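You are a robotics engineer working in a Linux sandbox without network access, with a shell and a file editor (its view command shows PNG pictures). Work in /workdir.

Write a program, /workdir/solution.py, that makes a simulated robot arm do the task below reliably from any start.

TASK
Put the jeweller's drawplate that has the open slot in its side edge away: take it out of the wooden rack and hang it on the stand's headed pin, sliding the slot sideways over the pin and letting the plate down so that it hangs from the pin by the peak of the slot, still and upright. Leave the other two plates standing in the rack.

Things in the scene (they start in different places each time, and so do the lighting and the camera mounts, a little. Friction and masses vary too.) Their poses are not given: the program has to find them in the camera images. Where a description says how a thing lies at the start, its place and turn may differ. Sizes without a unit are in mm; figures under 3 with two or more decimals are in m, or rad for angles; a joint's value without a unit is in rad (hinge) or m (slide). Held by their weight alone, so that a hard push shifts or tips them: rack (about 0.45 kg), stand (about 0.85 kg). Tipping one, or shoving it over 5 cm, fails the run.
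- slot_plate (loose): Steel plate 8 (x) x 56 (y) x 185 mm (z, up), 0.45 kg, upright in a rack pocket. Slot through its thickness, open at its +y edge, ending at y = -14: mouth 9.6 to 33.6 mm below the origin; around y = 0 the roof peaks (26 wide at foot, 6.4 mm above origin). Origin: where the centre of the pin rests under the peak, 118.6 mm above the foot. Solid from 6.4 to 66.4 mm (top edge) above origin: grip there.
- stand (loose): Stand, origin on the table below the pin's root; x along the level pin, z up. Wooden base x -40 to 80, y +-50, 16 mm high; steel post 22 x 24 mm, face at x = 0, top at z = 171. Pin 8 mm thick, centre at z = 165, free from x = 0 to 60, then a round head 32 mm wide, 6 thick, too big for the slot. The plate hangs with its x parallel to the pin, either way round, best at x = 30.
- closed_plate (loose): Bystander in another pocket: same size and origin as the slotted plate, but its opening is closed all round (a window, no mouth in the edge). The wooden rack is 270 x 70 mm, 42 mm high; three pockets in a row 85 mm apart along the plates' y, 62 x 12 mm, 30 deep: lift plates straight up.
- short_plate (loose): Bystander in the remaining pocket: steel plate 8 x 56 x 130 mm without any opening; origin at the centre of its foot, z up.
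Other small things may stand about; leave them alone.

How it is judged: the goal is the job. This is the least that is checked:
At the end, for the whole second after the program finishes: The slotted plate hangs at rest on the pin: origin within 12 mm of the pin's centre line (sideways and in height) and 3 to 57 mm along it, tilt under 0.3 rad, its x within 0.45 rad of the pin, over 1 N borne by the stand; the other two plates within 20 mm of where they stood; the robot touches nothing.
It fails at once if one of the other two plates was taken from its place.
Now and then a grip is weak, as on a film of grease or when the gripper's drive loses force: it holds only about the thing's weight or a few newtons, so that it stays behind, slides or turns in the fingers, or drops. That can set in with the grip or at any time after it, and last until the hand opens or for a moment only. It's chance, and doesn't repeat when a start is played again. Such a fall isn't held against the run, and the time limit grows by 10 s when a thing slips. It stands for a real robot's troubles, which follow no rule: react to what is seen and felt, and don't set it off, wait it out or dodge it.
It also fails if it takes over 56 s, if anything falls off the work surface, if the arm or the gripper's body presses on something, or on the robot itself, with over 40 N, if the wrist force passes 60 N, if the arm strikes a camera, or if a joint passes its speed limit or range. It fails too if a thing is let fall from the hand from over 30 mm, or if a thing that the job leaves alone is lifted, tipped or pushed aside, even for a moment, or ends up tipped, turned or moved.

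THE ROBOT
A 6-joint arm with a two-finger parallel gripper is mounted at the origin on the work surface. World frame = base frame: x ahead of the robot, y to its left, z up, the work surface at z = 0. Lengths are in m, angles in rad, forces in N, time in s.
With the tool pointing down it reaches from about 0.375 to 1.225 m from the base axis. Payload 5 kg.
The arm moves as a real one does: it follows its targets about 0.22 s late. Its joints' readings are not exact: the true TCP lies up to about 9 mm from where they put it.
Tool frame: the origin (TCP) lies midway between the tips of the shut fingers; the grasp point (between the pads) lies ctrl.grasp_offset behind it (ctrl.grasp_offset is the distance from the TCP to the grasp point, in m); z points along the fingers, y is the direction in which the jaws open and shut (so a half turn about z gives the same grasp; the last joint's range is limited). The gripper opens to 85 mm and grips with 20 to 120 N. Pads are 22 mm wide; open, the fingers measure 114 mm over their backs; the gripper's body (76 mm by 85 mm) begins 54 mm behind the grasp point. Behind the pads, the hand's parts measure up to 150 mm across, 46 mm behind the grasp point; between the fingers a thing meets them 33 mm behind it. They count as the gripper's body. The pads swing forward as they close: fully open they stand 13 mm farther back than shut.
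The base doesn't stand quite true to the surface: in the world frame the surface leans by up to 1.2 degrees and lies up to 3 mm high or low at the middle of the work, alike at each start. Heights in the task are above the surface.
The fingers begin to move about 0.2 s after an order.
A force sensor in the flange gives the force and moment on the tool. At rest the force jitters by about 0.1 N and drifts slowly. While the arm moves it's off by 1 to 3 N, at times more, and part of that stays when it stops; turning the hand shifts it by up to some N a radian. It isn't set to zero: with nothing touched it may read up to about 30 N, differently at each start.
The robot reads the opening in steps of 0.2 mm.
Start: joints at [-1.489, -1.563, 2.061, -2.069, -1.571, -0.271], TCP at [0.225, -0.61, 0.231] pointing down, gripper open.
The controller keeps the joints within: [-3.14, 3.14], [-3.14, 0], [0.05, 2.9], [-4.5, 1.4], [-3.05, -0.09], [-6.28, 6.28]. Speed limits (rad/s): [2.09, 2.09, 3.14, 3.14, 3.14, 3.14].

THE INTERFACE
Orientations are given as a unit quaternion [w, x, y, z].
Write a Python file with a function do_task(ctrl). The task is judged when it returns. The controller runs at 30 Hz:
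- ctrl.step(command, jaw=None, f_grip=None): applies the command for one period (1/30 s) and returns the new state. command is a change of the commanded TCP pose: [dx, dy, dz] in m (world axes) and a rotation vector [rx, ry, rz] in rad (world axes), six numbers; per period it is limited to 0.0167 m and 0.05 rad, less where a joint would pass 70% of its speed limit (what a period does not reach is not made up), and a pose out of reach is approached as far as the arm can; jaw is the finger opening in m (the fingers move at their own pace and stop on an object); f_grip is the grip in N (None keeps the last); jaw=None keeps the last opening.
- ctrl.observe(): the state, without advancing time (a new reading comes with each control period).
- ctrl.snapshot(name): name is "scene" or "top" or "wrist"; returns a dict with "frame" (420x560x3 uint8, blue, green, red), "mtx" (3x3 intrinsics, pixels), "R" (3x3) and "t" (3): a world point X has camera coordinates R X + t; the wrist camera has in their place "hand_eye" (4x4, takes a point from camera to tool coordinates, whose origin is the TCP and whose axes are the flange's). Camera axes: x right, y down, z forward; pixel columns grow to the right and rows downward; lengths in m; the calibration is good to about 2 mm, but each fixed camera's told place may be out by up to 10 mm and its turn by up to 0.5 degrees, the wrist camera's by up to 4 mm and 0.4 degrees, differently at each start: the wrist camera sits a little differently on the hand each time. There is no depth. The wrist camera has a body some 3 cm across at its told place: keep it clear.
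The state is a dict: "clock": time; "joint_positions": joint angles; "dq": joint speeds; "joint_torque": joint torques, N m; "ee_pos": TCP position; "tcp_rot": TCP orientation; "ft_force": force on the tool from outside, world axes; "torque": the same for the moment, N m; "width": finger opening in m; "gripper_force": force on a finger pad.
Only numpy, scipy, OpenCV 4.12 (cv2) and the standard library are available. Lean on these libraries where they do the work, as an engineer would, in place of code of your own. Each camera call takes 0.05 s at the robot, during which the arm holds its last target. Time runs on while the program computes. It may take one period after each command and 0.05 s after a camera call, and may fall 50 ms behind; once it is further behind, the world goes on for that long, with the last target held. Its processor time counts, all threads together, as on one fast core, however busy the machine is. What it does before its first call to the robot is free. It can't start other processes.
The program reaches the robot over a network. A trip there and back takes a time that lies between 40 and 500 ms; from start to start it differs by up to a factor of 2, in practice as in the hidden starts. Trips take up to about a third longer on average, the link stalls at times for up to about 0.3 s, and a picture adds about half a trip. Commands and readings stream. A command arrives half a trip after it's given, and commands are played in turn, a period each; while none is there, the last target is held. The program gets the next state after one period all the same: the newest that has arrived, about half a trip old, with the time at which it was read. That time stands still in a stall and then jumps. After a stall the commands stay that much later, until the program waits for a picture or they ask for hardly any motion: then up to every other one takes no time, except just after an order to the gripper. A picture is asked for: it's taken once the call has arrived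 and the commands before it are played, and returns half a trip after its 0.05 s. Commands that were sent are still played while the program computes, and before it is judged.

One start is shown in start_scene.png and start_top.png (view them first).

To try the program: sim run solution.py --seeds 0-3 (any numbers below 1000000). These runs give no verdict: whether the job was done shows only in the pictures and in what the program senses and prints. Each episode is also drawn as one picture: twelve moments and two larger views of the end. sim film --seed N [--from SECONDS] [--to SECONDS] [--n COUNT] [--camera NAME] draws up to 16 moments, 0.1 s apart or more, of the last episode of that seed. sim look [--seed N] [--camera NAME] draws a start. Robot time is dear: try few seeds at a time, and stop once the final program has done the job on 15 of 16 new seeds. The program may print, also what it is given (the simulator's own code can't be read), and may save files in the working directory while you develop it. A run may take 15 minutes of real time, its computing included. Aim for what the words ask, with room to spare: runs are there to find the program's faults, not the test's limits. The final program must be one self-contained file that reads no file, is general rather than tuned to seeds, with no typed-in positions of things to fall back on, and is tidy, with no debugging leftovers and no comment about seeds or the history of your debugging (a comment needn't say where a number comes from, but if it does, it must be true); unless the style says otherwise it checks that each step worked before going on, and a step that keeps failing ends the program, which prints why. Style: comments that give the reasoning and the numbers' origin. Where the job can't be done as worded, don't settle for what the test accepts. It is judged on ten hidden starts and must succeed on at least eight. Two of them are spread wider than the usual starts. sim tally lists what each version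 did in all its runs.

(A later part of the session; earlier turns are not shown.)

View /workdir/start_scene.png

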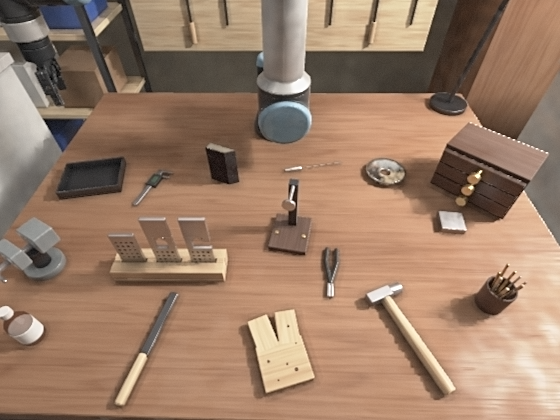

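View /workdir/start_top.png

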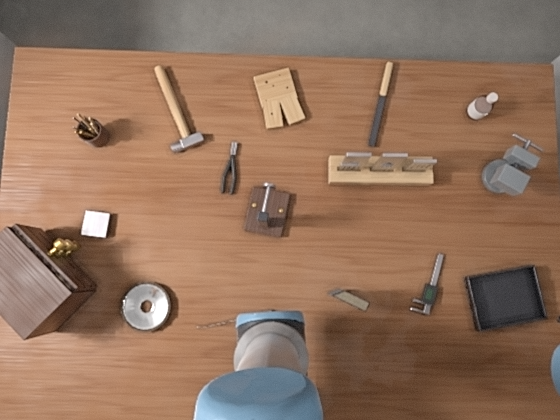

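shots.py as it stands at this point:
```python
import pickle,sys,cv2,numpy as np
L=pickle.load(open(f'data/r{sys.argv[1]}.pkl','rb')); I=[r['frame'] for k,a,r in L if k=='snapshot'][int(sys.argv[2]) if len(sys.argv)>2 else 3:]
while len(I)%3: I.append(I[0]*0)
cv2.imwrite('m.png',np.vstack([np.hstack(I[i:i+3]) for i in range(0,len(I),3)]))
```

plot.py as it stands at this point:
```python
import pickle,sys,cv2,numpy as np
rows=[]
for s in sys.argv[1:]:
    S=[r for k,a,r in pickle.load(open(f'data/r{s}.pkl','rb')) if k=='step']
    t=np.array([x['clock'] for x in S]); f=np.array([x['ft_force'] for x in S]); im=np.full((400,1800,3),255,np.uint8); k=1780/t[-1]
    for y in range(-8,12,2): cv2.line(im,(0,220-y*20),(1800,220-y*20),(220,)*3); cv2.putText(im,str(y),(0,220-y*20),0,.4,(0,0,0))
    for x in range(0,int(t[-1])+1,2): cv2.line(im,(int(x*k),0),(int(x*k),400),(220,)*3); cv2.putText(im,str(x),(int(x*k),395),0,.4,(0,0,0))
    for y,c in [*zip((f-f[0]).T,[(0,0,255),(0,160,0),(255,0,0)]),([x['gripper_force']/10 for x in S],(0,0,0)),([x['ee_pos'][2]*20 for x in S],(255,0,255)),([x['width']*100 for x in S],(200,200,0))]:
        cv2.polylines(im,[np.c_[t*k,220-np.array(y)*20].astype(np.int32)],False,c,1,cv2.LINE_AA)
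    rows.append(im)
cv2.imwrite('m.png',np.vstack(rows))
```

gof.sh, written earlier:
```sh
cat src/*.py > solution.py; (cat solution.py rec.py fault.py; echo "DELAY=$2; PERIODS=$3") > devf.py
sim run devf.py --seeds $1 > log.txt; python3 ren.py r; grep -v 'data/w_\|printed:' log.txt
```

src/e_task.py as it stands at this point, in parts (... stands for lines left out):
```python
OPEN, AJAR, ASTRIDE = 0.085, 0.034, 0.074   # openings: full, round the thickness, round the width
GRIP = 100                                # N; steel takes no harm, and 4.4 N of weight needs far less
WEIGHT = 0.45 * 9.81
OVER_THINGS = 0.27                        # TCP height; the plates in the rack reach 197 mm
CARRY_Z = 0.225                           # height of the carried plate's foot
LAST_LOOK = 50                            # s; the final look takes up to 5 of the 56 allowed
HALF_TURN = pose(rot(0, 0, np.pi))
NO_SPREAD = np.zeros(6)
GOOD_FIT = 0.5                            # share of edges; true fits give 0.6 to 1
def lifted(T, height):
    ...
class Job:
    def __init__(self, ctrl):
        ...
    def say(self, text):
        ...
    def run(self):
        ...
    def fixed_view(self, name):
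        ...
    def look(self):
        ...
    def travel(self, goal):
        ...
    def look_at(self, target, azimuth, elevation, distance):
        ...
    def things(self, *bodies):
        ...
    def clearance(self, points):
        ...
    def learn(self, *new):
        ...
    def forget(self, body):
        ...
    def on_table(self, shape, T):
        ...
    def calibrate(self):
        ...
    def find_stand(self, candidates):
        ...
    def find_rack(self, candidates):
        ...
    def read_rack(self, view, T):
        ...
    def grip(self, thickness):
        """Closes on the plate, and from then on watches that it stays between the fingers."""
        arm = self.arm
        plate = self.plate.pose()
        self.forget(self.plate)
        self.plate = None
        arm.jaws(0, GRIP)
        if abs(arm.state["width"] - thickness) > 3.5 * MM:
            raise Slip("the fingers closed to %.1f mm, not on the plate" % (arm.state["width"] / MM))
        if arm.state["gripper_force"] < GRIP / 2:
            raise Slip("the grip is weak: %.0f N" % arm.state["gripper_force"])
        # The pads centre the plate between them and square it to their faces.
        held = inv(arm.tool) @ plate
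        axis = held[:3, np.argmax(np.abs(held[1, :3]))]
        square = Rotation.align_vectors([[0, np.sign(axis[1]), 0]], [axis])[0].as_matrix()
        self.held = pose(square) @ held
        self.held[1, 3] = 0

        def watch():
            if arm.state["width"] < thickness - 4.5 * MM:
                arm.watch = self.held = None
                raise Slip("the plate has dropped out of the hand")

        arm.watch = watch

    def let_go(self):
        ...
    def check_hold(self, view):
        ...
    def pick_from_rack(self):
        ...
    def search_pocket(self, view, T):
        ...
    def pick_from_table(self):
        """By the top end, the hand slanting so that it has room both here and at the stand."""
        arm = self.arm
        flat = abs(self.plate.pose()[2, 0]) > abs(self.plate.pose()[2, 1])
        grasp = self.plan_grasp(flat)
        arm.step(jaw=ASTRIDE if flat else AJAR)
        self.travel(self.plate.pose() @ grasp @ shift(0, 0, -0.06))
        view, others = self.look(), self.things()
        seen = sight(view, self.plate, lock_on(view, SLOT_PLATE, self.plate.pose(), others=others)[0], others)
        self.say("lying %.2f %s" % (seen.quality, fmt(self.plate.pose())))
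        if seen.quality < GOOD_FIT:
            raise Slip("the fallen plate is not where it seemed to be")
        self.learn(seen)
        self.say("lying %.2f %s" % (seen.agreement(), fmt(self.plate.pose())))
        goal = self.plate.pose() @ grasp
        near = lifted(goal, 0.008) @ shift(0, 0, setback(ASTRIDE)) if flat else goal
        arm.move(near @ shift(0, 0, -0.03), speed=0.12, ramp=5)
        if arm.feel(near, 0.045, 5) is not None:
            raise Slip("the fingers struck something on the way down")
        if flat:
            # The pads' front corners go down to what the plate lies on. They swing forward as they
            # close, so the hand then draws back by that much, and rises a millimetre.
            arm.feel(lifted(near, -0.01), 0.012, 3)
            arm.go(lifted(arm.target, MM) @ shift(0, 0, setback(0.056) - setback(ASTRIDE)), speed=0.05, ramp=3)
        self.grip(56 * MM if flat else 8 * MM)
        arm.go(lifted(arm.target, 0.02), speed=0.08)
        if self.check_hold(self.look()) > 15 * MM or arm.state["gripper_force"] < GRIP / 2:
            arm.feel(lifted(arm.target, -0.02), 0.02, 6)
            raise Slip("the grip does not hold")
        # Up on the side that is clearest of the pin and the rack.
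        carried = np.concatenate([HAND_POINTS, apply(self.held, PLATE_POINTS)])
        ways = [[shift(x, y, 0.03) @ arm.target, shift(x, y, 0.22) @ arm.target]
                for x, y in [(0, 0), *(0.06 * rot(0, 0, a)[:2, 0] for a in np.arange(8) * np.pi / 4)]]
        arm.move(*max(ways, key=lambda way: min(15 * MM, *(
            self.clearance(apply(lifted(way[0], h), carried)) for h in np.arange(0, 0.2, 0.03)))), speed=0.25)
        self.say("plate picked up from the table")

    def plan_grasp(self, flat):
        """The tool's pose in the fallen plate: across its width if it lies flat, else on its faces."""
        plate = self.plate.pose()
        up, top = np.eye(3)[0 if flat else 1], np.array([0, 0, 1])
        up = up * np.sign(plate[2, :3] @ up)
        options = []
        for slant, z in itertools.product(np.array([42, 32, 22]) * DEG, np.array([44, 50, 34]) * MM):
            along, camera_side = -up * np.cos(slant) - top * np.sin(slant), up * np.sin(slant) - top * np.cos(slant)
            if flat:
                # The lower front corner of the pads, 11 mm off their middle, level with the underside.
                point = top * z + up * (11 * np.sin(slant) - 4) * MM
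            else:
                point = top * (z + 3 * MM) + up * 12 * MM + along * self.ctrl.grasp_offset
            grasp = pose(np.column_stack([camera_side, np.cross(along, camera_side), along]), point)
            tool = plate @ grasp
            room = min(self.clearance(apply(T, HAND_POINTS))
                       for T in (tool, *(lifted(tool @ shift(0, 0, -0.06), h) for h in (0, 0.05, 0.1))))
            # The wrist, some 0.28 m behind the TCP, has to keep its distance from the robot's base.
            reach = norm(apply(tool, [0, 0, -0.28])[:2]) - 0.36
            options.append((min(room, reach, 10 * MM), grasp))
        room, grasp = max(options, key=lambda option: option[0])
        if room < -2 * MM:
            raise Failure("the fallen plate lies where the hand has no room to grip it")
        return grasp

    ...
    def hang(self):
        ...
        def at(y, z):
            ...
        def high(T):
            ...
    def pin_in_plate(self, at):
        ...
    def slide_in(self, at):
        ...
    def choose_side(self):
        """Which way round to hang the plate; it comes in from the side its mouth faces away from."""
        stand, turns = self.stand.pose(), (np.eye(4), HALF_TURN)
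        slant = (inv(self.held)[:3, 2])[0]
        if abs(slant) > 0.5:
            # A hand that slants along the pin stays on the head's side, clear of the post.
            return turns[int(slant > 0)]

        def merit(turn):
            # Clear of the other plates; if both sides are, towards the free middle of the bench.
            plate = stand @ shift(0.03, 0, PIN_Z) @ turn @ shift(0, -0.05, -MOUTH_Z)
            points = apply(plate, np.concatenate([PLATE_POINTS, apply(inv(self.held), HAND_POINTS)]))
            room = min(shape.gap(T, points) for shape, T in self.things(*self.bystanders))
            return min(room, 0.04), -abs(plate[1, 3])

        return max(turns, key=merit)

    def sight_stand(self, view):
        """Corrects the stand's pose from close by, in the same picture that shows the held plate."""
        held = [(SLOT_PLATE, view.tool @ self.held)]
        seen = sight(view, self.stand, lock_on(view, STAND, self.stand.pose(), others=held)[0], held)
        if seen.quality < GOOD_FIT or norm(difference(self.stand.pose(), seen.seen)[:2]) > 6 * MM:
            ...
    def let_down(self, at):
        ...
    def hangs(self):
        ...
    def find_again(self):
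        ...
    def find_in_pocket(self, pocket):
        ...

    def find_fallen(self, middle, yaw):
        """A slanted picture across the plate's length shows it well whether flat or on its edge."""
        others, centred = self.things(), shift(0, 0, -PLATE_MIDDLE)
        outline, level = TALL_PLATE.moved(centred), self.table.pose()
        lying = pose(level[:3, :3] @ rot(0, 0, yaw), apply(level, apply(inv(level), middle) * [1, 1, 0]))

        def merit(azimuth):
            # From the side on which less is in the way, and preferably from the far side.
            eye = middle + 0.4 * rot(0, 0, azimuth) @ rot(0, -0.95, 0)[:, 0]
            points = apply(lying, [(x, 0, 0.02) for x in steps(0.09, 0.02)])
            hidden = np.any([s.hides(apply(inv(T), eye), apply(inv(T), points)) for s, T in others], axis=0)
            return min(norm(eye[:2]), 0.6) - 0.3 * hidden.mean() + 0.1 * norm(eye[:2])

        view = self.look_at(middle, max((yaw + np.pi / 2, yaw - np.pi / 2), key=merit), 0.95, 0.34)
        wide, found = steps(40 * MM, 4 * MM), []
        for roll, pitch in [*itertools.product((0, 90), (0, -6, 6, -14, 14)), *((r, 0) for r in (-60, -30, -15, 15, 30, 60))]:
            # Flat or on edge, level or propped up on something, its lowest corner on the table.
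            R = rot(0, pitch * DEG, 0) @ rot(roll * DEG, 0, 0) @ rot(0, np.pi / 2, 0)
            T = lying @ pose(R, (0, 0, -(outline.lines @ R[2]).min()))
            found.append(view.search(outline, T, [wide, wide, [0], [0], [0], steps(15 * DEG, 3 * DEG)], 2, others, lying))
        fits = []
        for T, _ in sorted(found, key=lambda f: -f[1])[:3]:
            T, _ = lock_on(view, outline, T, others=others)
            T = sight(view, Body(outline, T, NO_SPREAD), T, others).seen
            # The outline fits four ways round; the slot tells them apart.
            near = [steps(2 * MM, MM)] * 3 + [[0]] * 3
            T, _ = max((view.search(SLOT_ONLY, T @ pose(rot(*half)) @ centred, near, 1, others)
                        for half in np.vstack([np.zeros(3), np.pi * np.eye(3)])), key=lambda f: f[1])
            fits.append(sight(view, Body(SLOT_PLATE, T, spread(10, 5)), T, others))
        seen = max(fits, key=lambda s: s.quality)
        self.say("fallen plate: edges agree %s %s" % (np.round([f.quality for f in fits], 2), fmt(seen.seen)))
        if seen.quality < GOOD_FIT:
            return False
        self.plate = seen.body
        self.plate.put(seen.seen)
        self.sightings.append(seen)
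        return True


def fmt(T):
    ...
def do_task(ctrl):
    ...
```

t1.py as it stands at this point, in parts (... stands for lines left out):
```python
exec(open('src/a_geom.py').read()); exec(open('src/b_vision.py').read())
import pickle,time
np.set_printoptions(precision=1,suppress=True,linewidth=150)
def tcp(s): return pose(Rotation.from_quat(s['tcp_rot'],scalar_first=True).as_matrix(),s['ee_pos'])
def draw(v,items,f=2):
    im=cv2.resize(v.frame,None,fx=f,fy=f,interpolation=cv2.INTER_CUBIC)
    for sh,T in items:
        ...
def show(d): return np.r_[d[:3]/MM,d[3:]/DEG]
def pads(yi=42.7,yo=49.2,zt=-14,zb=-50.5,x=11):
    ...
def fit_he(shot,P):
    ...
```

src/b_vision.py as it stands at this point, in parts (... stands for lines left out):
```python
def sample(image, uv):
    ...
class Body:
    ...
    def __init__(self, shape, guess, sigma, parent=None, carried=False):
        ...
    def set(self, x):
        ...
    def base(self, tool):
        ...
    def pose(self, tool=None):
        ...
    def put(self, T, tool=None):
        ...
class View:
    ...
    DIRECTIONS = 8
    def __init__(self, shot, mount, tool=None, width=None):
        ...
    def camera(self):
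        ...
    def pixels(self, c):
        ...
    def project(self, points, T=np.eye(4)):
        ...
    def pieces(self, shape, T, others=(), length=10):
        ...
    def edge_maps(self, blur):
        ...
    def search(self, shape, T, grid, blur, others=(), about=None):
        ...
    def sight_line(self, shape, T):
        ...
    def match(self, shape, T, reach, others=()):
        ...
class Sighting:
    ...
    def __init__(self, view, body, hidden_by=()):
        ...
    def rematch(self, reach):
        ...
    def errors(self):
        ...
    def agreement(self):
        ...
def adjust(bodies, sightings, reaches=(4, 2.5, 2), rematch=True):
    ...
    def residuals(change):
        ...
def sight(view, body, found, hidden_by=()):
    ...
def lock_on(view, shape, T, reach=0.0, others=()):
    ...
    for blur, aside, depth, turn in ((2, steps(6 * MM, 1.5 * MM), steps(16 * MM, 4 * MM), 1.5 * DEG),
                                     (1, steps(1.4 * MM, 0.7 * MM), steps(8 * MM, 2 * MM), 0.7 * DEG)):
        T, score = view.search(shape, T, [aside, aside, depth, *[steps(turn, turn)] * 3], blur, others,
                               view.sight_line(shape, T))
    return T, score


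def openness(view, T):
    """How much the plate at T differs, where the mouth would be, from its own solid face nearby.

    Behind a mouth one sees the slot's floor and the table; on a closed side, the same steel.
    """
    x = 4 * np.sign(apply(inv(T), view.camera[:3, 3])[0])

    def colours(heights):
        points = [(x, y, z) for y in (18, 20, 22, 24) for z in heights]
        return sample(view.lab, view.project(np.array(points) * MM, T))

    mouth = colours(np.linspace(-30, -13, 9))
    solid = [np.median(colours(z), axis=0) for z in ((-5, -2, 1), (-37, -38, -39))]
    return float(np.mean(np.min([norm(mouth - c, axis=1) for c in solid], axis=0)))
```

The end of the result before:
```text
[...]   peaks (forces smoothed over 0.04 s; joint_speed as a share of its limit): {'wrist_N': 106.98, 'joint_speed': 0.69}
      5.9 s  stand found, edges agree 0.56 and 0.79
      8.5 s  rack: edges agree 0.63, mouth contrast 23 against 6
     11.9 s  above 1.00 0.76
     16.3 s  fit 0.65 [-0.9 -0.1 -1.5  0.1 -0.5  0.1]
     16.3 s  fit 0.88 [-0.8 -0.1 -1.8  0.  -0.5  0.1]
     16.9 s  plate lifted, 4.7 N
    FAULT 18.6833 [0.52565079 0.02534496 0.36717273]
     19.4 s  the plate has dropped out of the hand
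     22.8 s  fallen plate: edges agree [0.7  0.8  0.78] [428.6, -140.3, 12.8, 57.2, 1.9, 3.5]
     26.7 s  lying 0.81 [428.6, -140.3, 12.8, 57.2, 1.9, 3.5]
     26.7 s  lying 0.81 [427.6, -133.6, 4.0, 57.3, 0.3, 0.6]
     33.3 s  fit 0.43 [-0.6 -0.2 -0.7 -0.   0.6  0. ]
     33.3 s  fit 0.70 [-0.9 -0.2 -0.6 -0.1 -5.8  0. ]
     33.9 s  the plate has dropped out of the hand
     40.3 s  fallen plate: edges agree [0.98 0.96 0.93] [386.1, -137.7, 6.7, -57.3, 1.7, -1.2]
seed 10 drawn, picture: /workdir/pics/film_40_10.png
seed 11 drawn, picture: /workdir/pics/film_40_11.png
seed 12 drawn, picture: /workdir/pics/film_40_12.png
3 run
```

```bash
cd /workdir; python3 shots.py 10 8; cp m.png m10.png; python3 shots.py 12 8; cp m.png m12.png; python3 plot.py 10; sim film --seed 12 --from 28 --to 43.3 --n 16 --camera scene
```

View /workdir/m10.png

View /workdir/pics/film_40_11.png

View /workdir/pics/film_40_12.png

```text
picture: /workdir/pics/part_0_12.png
```

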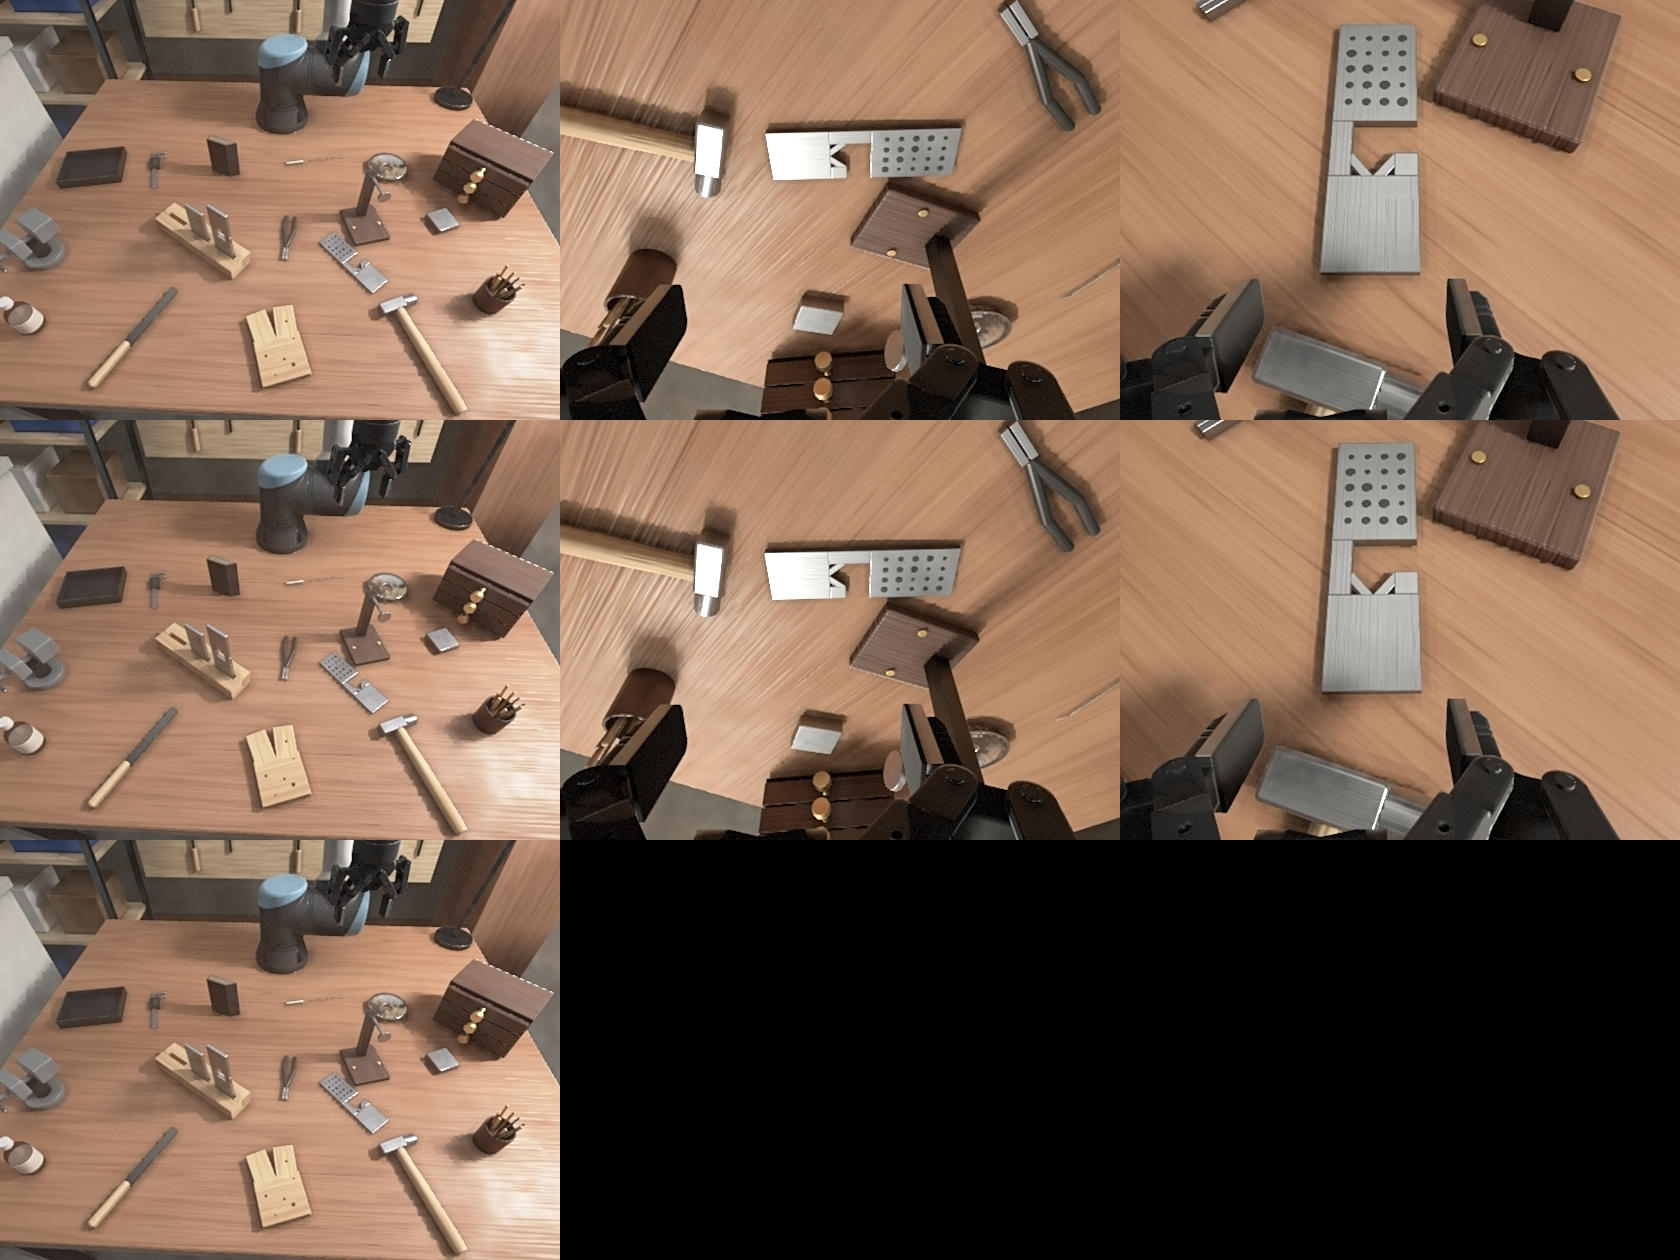

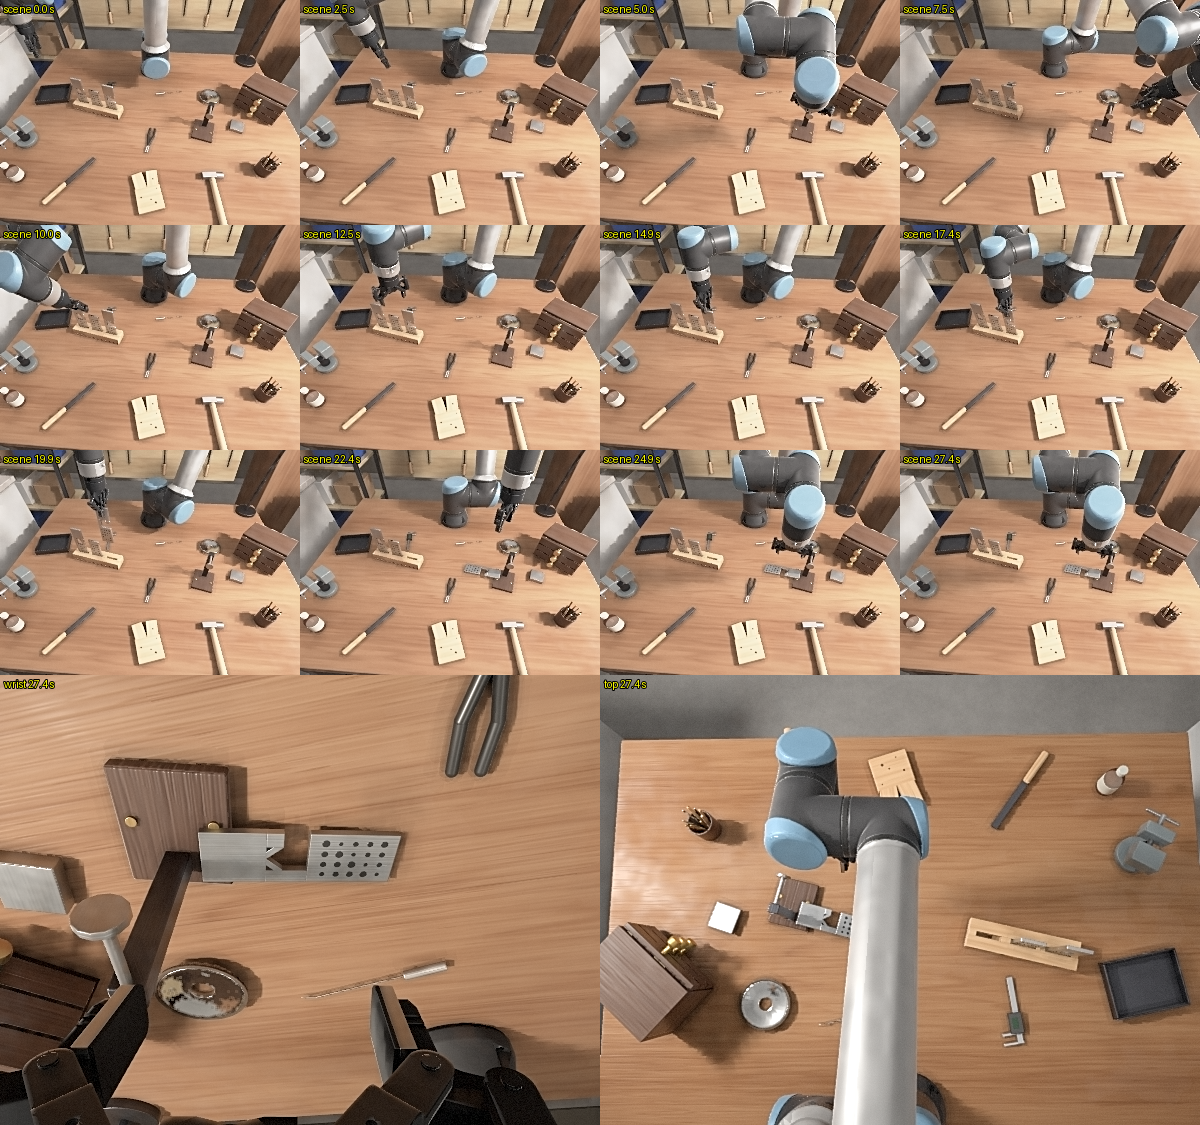

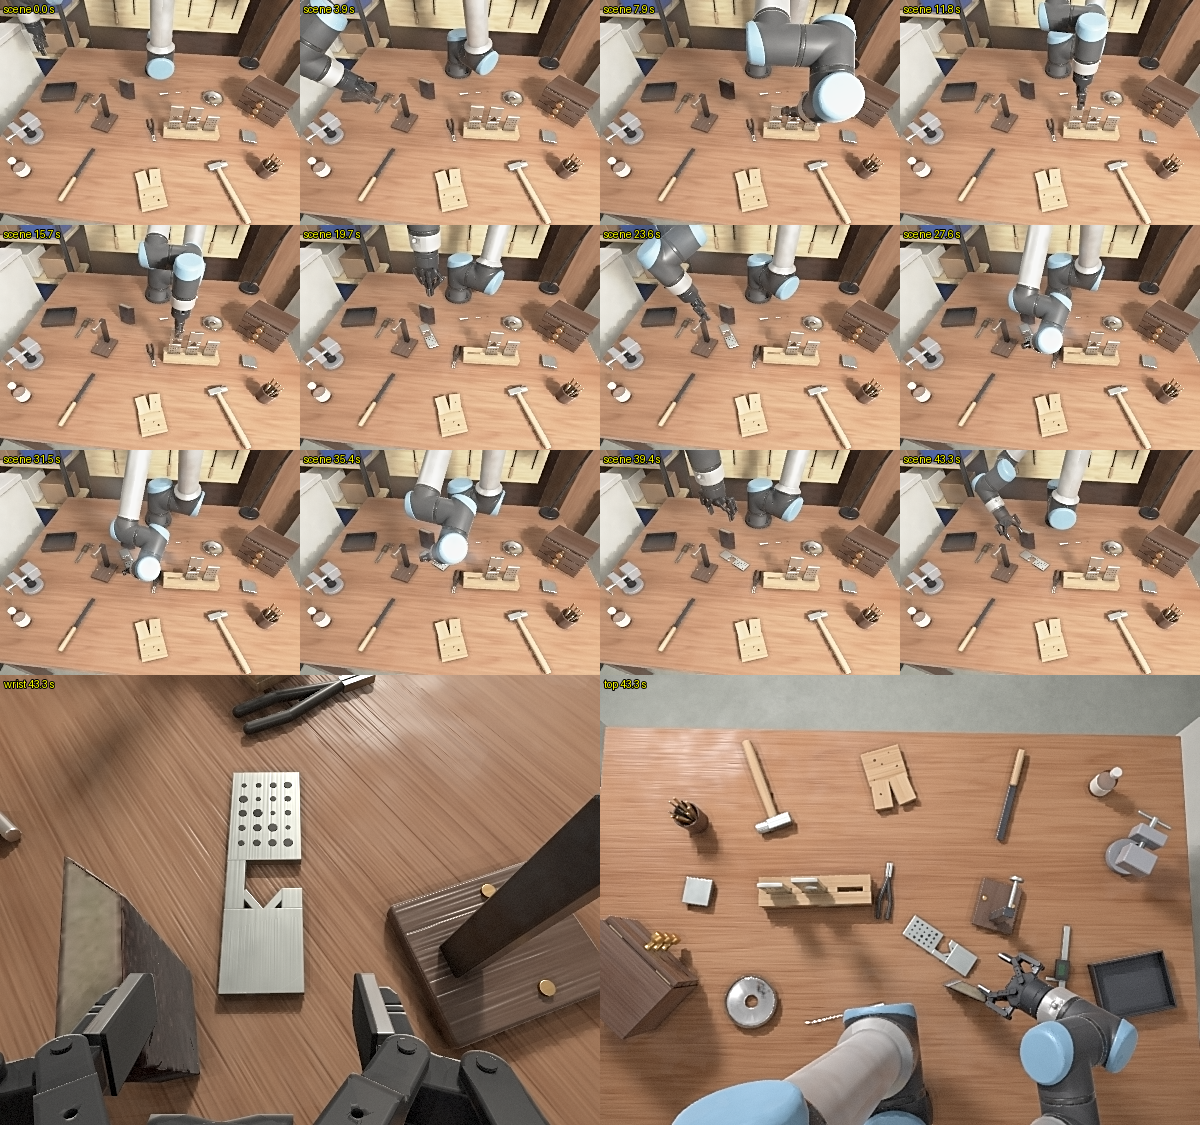

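```bash
cd /workdir; python3 - <<'E'
import pickle,numpy as np
np.set_printoptions(precision=1,suppress=True)
for s,a,b in((12,30.2,34.6),(10,32.3,35)):
  print(s)
  for r in [r for k,_,r in pickle.load(open(f'data/r{s}.pkl','rb')) if k=='step' and a<r['clock']<b][::3]:
    print('%.2f w %.1f gf %.0f z %.1f'%(r['clock'],r['width']*1e3,r['gripper_force'],r['ee_pos'][2]*1e3),r['ft_force'])
E
```

View /workdir/m12.png

```text
12
30.21 w 73.9 gf 0 z 3.0 [ 2.2  8.1 -1.1]
30.31 w 73.9 gf 0 z 1.8 [ 2.3  7.9 -1.7]
30.40 w 73.9 gf 6 z 0.8 [ 0.   9.6 11.9]
30.52 w 73.9 gf 23 z 0.2 [-7.3 18.7 45. ]
30.62 w 73.9 gf 28 z 0.1 [-9.8 21.  54.5]
30.72 w 73.9 gf 13 z 0.5 [-5.9 13.4 24.2]
30.82 w 73.9 gf 0 z 1.8 [ 2.2  8.7 -1.7]
30.91 w 73.9 gf 0 z 3.3 [ 2.2  7.7 -1.4]
31.00 w 73.9 gf 0 z 4.2 [ 2.1  8.2 -1.8]
31.12 w 73.9 gf 0 z 4.7 [ 2.4  7.9 -1.4]
31.23 w 73.9 gf 0 z 4.9 [ 2.7  7.7 -1.5]
31.32 w 73.9 gf 0 z 4.9 [ 2.2  7.9 -1.3]
31.42 w 68.2 gf 0 z 4.9 [ 2.4  7.7 -1.5]
31.42 w 68.2 gf 0 z 4.9 [ 2.4  7.7 -1.5]
31.62 w 52.1 gf 101 z 5.5 [ 1.3 11.6 19. ]
31.72 w 51.8 gf 105 z 5.5 [3.8 7.4 1.6]
31.82 w 52.6 gf 88 z 5.4 [ 2.5  6.6 -2.2]
31.92 w 53.8 gf 60 z 5.1 [2.8 6.8 2.1]
32.02 w 53.8 gf 60 z 5.1 [2.7 7.1 2.2]
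32.12 w 53.8 gf 60 z 5.1 [2.7 7.4 2.3]
32.21 w 53.8 gf 60 z 5.1 [2.8 7.2 2.3]
32.31 w 53.8 gf 59 z 5.1 [3.1 6.8 0.8]
32.42 w 53.8 gf 59 z 5.6 [ 2.4  7.5 -4. ]
32.50 w 53.8 gf 57 z 7.1 [ 2.1  7.4 -4.7]
32.58 w 53.8 gf 55 z 10.0 [ 2.1  8.3 -4.4]
32.58 w 53.8 gf 55 z 10.0 [ 2.1  8.3 -4.4]
32.81 w 53.8 gf 47 z 19.9 [ 2.   7.4 -3.5]
32.92 w 53.0 gf 59 z 22.6 [ 1.8  7.8 -4.1]
33.02 w 52.8 gf 60 z 23.9 [ 1.6  7.5 -3.9]
33.12 w 52.8 gf 60 z 24.4 [ 2.4  7.5 -3.9]
33.58 w 52.8 gf 60 z 24.8 [ 2.   7.5 -3.8]
33.66 w 52.8 gf 60 z 25.0 [ 1.9  7.5 -4.2]
33.77 w 52.8 gf 60 z 27.5 [ 2.4  7.2 -4.6]
33.87 w 52.1 gf 60 z 35.0 [ 3.2  6.9 -4.8]
33.96 w 50.9 gf 59 z 47.5 [ 2.3  7.9 -5.2]
34.06 w 47.8 gf 59 z 66.8 [ 1.2  7.8 -6.1]
34.17 w 31.0 gf 0 z 87.4 [3.1 7.9 0.1]
34.26 w 30.2 gf 0 z 96.7 [2.4 8.  0.3]
34.37 w 46.1 gf 0 z 101.4 [ 2.4  7.9 -0.8]
34.46 w 59.8 gf 0 z 103.0 [ 2.4  7.7 -1.3]
34.57 w 74.9 gf 0 z 103.7 [ 2.5  7.6 -1.5]
10
32.33 w 73.9 gf 0 z 10.4 [2.9 8.6 3.8]
32.43 w 73.9 gf 0 z 10.4 [2.8 8.1 3.7]
32.52 w 73.9 gf 0 z 10.4 [2.4 8.6 4. ]
32.63 w 73.9 gf 0 z 10.3 [2.3 8.9 3.9]
32.68 w 73.9 gf 0 z 10.1 [2.6 8.5 3.9]
32.83 w 73.9 gf 0 z 9.1 [2.7 8.4 3.7]
32.93 w 73.9 gf 0 z 8.3 [2.5 8.1 4.3]
33.03 w 73.9 gf 0 z 7.7 [2.4 8.3 3.7]
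33.13 w 73.9 gf 0 z 6.8 [1.8 8.5 4.2]
33.23 w 73.9 gf 0 z 5.8 [2.  8.5 3.8]
33.33 w 73.9 gf 0 z 4.5 [2.  9.  4.1]
33.42 w 73.9 gf 0 z 3.4 [2.2 8.4 3.9]
33.53 w 73.9 gf 7 z 2.4 [-0.6  8.6 17.3]
33.64 w 73.9 gf 13 z 2.1 [-4.8  8.2 29.2]
33.73 w 73.9 gf 13 z 2.1 [-5.7  8.3 29.1]
33.83 w 73.9 gf 5 z 2.6 [-2.9  6.4 12.6]
33.93 w 73.9 gf 0 z 3.9 [2.8 8.9 3.9]
34.04 w 73.9 gf 0 z 5.5 [2.4 8.2 4. ]
34.12 w 73.9 gf 0 z 6.1 [2.3 8.2 4.1]
34.23 w 73.9 gf 0 z 6.4 [2.4 8.8 4.1]
34.33 w 73.9 gf 0 z 6.5 [2.7 8.2 4.1]
34.42 w 73.4 gf 0 z 6.6 [2.3 8.3 4. ]
34.53 w 58.8 gf 0 z 6.6 [2.6 8.1 3.8]
34.63 w 51.8 gf 102 z 7.3 [ 2.7  9.7 15.1]
34.73 w 51.8 gf 102 z 7.3 [ 2.7  9.9 14.9]
34.83 w 51.8 gf 102 z 7.3 [ 2.7  9.8 14.8]
34.93 w 51.8 gf 102 z 7.3 [ 2.5  9.9 15.3]
```

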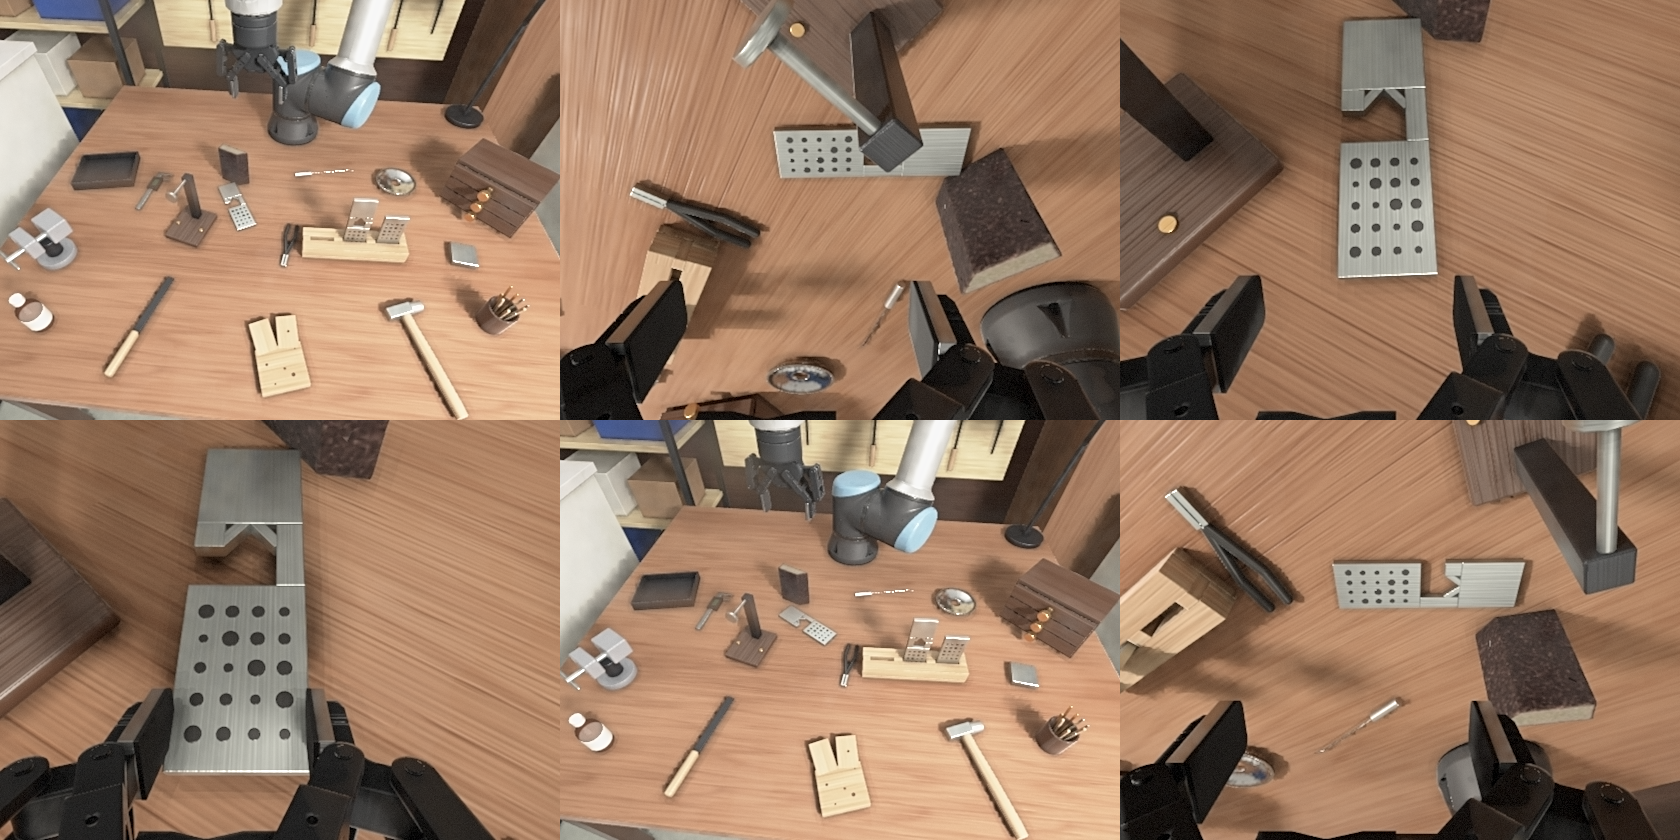

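```bash
cd /workdir; python3 - <<'E'
s=open('src/e_task.py').read()
s=s.replace('''        if abs(arm.state["width"] - thickness) > 3.5 * MM:''','''        # The fingers bend under the grip: the opening reads 1 mm small, 4 mm when gripping at the tips.
        if not 0.7 * thickness < arm.state["width"] < thickness + 3 * MM:''').replace('''< thickness - 4.5 * MM:''','''< 0.55 * thickness:''')
a=s.index('        grasp = self.plan_grasp(flat)'); b=s.index('        self.grip(56 * MM if flat')
s=s[:a]+'''        arm.step(jaw=ASTRIDE if flat else AJAR)
        for _ in range(2):
            grasp = self.plan_grasp(flat)
            self.travel(lifted(self.plate.pose() @ grasp, 0.06))
            view, others = self.look(), self.things()
            T, _ = lock_on(view, SLOT_PLATE, self.plate.pose(), others=others)
            seen = sight(view, self.plate, which_way_round(view, T, others), others)
            self.say("lying %.2f %s" % (seen.quality, fmt(seen.seen)))
            if seen.quality > GOOD_FIT and norm(difference(self.plate.pose(), seen.seen)[3:]) < 0.5:
                break
            self.forget(self.plate)
            self.plate = Body(SLOT_PLATE, seen.seen, spread(10, 5))
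        else:
            raise Slip("the fallen plate does not lie as it seemed to")
        self.learn(seen)
        self.say("lying %.2f %s" % (seen.agreement(), fmt(self.plate.pose())))
        goal = self.plate.pose() @ grasp
        arm.move(lifted(goal, 0.012 if flat else 0.04), speed=0.1, ramp=5)
        if arm.feel(goal, 0.015 if flat else 0.05, 4) is not None:
            if not flat or (arm.target - goal)[2, 3] > 3 * MM:
                raise Slip("the fingers struck something on the way down")
            arm.go(lifted(arm.target, 4 * MM), speed=0.05, ramp=3)
'''+s[b:]
s=s.replace('''        for slant, z in itertools.product(np.array([42, 32, 22]) * DEG, np.array([44, 50, 34]) * MM):
''','''        slants, heights = ((35, 22, 10), (22, 10, 38)) if flat else ((45, 35), (47, 40))
        for slant, z in itertools.product(np.array(slants) * DEG, np.array(heights) * MM):
''').replace('''                # The lower front corner of the pads, 11 mm off their middle, level with the underside.
                point = top * z + up * (11 * np.sin(slant) - 4) * MM
''','''                # Once shut on it, the pads' lower front corners, 11 mm off their middle, end
                # 2 mm above its underside. Gripping near the slot keeps the weight's lever short.
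                point = top * z + up * (11 * np.sin(slant) - 2) * MM + along * setback(56 * MM)
''').replace("top * (z + 3 * MM) + up * 12","top * z + up * 12")
s=s.replace('''            room = min(self.clearance(apply(T, HAND_POINTS))
                       for T in (tool, *(lifted(tool @ shift(0, 0, -0.06), h) for h in (0, 0.05, 0.1))))
''','''            room = min(self.clearance(apply(lifted(tool, h), HAND_POINTS)) for h in (0, 0.04, 0.08, 0.12))
''').replace("[:2]) - 0.36","[:2]) - 0.30")
a=s.index('        def merit(azimuth):'); b=s.index('        wide, found = steps(40')
s=s[:a]+'''        def merit(turn):
            # With nothing in the way, room for the wrist, and as square to the plate as that allows.
            eye = middle + 0.4 * rot(0, 0, yaw + turn) @ rot(0, -0.95, 0)[:, 0]
            points = apply(lying, box(steps(0.09, 0.01), (-0.03, 0, 0.03), [0.02]))
            hidden = np.any([s.hides(apply(inv(T), eye), apply(inv(T), points)) for s, T in others], axis=0)
            return -hidden.mean() - 5 * max(0.48 - norm(eye[:2]), 0) + 0.1 * abs(np.sin(turn)) + 0.05 * norm(eye[:2])

        view = self.look_at(middle, yaw + max(np.arange(0, 360, 30) * DEG, key=merit), 0.95, 0.34)
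'''+s[b:]
a=s.index('            # The outline fits four ways round'); b=s.index('            fits.append(sight(view, Body(SLOT_PLATE, T, spread(10')
s=s[:a]+'            T = which_way_round(view, T @ centred, others)\n'+s[b:]
open('src/e_task.py','w').write(s)
s=open('src/b_vision.py').read()
s=s.replace('''def openness(''','''def which_way_round(view, T, others):
    """The plate's outline fits pose T four ways round: returns the one in which the slot fits too."""
    middle, near = shift(0, 0, PLATE_MIDDLE), [steps(2 * MM, MM)] * 3 + [[0]] * 3
    return max((view.search(SLOT_ONLY, T @ middle @ pose(rot(*half_turn)) @ inv(middle), near, 1, others)
                for half_turn in np.vstack([np.zeros(3), np.pi * np.eye(3)])), key=lambda found: found[1])[0]


def openness(''')
open('src/b_vision.py','w').write(s)
E
bash gof.sh 10-11 4.0 12; bash gof.sh 13 3.8 12
```

```text
seed 10: ran (50.03 s, 4.51 s of it while the program computed)
  peaks (forces smoothed over 0.04 s; joint_speed as a share of its limit): {'wrist_N': 16.71, 'joint_speed': 0.5}
      7.2 s  stand found, edges agree 0.78 and 0.81
     10.2 s  rack: edges agree 0.77, mouth contrast 58 against 4
     13.6 s  above 0.97 0.87
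     17.9 s  fit 0.85 [-0.2 -0.2 -0.9 -0.  -0.9  0. ]
     17.9 s  fit 0.86 [ 0.5 -0.  -2.4  0.  -1.1  0. ]
     18.6 s  plate lifted, 4.7 N
    FAULT 20.3583 [ 0.51529918 -0.01322895  0.36731131]
     21.1 s  the plate has dropped out of the hand
     25.3 s  fallen plate: edges agree [0.73 0.76 0.75] [612.7, 252.2, 9.5, -57.3, -0.5, 0.8]
     29.1 s  lying 0.95 [611.3, 255.7, 7.1, -57.3, -0.3, 0.6]
     29.1 s  lying 0.92 [611.6, 254.8, 6.0, -57.3, -0.2, 0.2]
     33.5 s  fit 0.45 [-0.6  0.3  0.7  0.1 -0.4 -0. ]
     33.5 s  fit 0.86 [-0.2 -0.1  2.  -0.2 -6.8  0. ]
     34.8 s  plate picked up from the table
     38.9 s  fit 0.45 [ 1.3  0.2  0.6 -0.1 -0.9 -0. ]
     38.9 s  fit 0.84 [ 0.1  0.2 -1.3  0.1  6.3 -0. ]
     38.9 s  stand 0.66 0.62 [-0.1  1.3 -0.1  0.5 -0.5  1.4] [-0.4  1.1  0.7 -0.3 -0.1  0. ]
     42.1 s  fit 0.66 [ 1.4  0.3 -0.8 -0.2  0.4  0. ]
     42.1 s  fit 0.66 [ 1.4  0.3 -0.9 -0.2  0.4  0. ]
     45.4 s  the pin bears 3.7 N, [-0.2  0.1 -0.2] mm from where it was expected
     48.4 s  on the pin: edges agree 0.93, origin 34 mm along it, -3.6 aside, 4.4 above, tilt 1.7 degrees
     48.4 s  done: the plate hangs on the pin
seed 11: ran (50.9 s, 5.05 s of it while the program computed)
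  peaks (forces smoothed over 0.04 s; joint_speed as a share of its limit): {'wrist_N': 15.95, 'joint_speed': 0.48}
      7.0 s  stand found, edges agree 0.81 and 0.69
     10.2 s  rack: edges agree 0.75, mouth contrast 37 against 6
     13.3 s  above 0.94 0.68
     17.9 s  fit 0.80 [-0.6  0.2  0.4 -0.1 -0.2 -0. ]
     17.9 s  fit 0.84 [-1.6 -0.1  2.5 -0.1  0.1  0. ]
     18.5 s  plate lifted, 4.9 N
    FAULT 20.1917 [ 0.45276819 -0.03352628  0.36715587]
     21.1 s  the plate has dropped out of the hand
     25.0 s  fallen plate: edges agree [0.91 0.94 0.68] [537.3, 291.6, 23.1, 57.3, 0.8, 0.6]
     29.3 s  lying 0.97 [536.8, 294.3, 20.9, 57.3, 0.6, 0.9]
     29.3 s  lying 0.98 [536.3, 293.1, 19.2, 57.3, 0.3, 0.5]
     33.8 s  fit 0.63 [-0.7  0.1  0.4  0.2  0.4 -0. ]
     33.8 s  fit 0.97 [ 0.9 -0.   1.9 -0.  -5.7  0. ]
     35.3 s  plate picked up from the table
     39.4 s  fit 0.63 [ 2.6  0.2  0.2 -0.2 -1.4  0. ]
     39.4 s  fit 0.94 [ 1.   0.2 -1.   0.1  4.5 -0. ]
     39.4 s  stand 0.75 0.67 [-2.2  1.6 -0.4 -0.5 -0.2  0.9] [ 0.4  0.6  1.7 -0.3  0.1  0.5]
     42.5 s  fit 0.70 [-0.2 -0.  -0.8 -0.   0.4  0. ]
     42.5 s  fit 0.78 [-2.7  0.  -0.9  0.   1.8  0. ]
     42.5 s  with the pin at y = 0, z = -22 mm the plate slid in the hand
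     46.1 s  the pin bears 3.4 N, [-0.1  0.2 -0.8] mm from where it was expected
     49.2 s  on the pin: edges agree 0.92, origin 34 mm along it, 1.0 aside, 1.2 above, tilt 1.0 degrees
     49.2 s  done: the plate hangs on the pin
seed 10 drawn, picture: /workdir/pics/film_42_10.png
seed 11 drawn, picture: /workdir/pics/film_42_11.png
2 run
seed 13: ran (27.38 s, 2.3 s of it while the program computed)
  peaks (forces smoothed over 0.04 s; joint_speed as a share of its limit): {'wrist_N': 6.38, 'joint_speed': 0.49}
      5.4 s  stand found, edges agree 0.63 and 0.87
      8.2 s  rack: edges agree 0.69, mouth contrast 22 against 5
     11.1 s  above 1.00 0.68
     15.5 s  fit 0.88 [-0.  -0.  -0.4  0.  -0.1  0. ]
     15.5 s  fit 0.86 [ 0.3  0.  -1.1  0.  -0.2  0. ]
     16.1 s  plate lifted, 5.5 N
    FAULT 17.6333 [0.59413262 0.25194558 0.3668163 ]
     18.4 s  the plate has dropped out of the hand
     25.5 s  on the pin: edges agree 0.23, origin 14 mm along it, -0.8 aside, -0.1 above, tilt 2.0 degrees
     25.5 s  stopped: the fallen plate was not found
seed 13 drawn, picture: /workdir/pics/film_43_13.png
1 run
```

View /workdir/pics/film_43_13.png

View /workdir/pics/film_42_11.png

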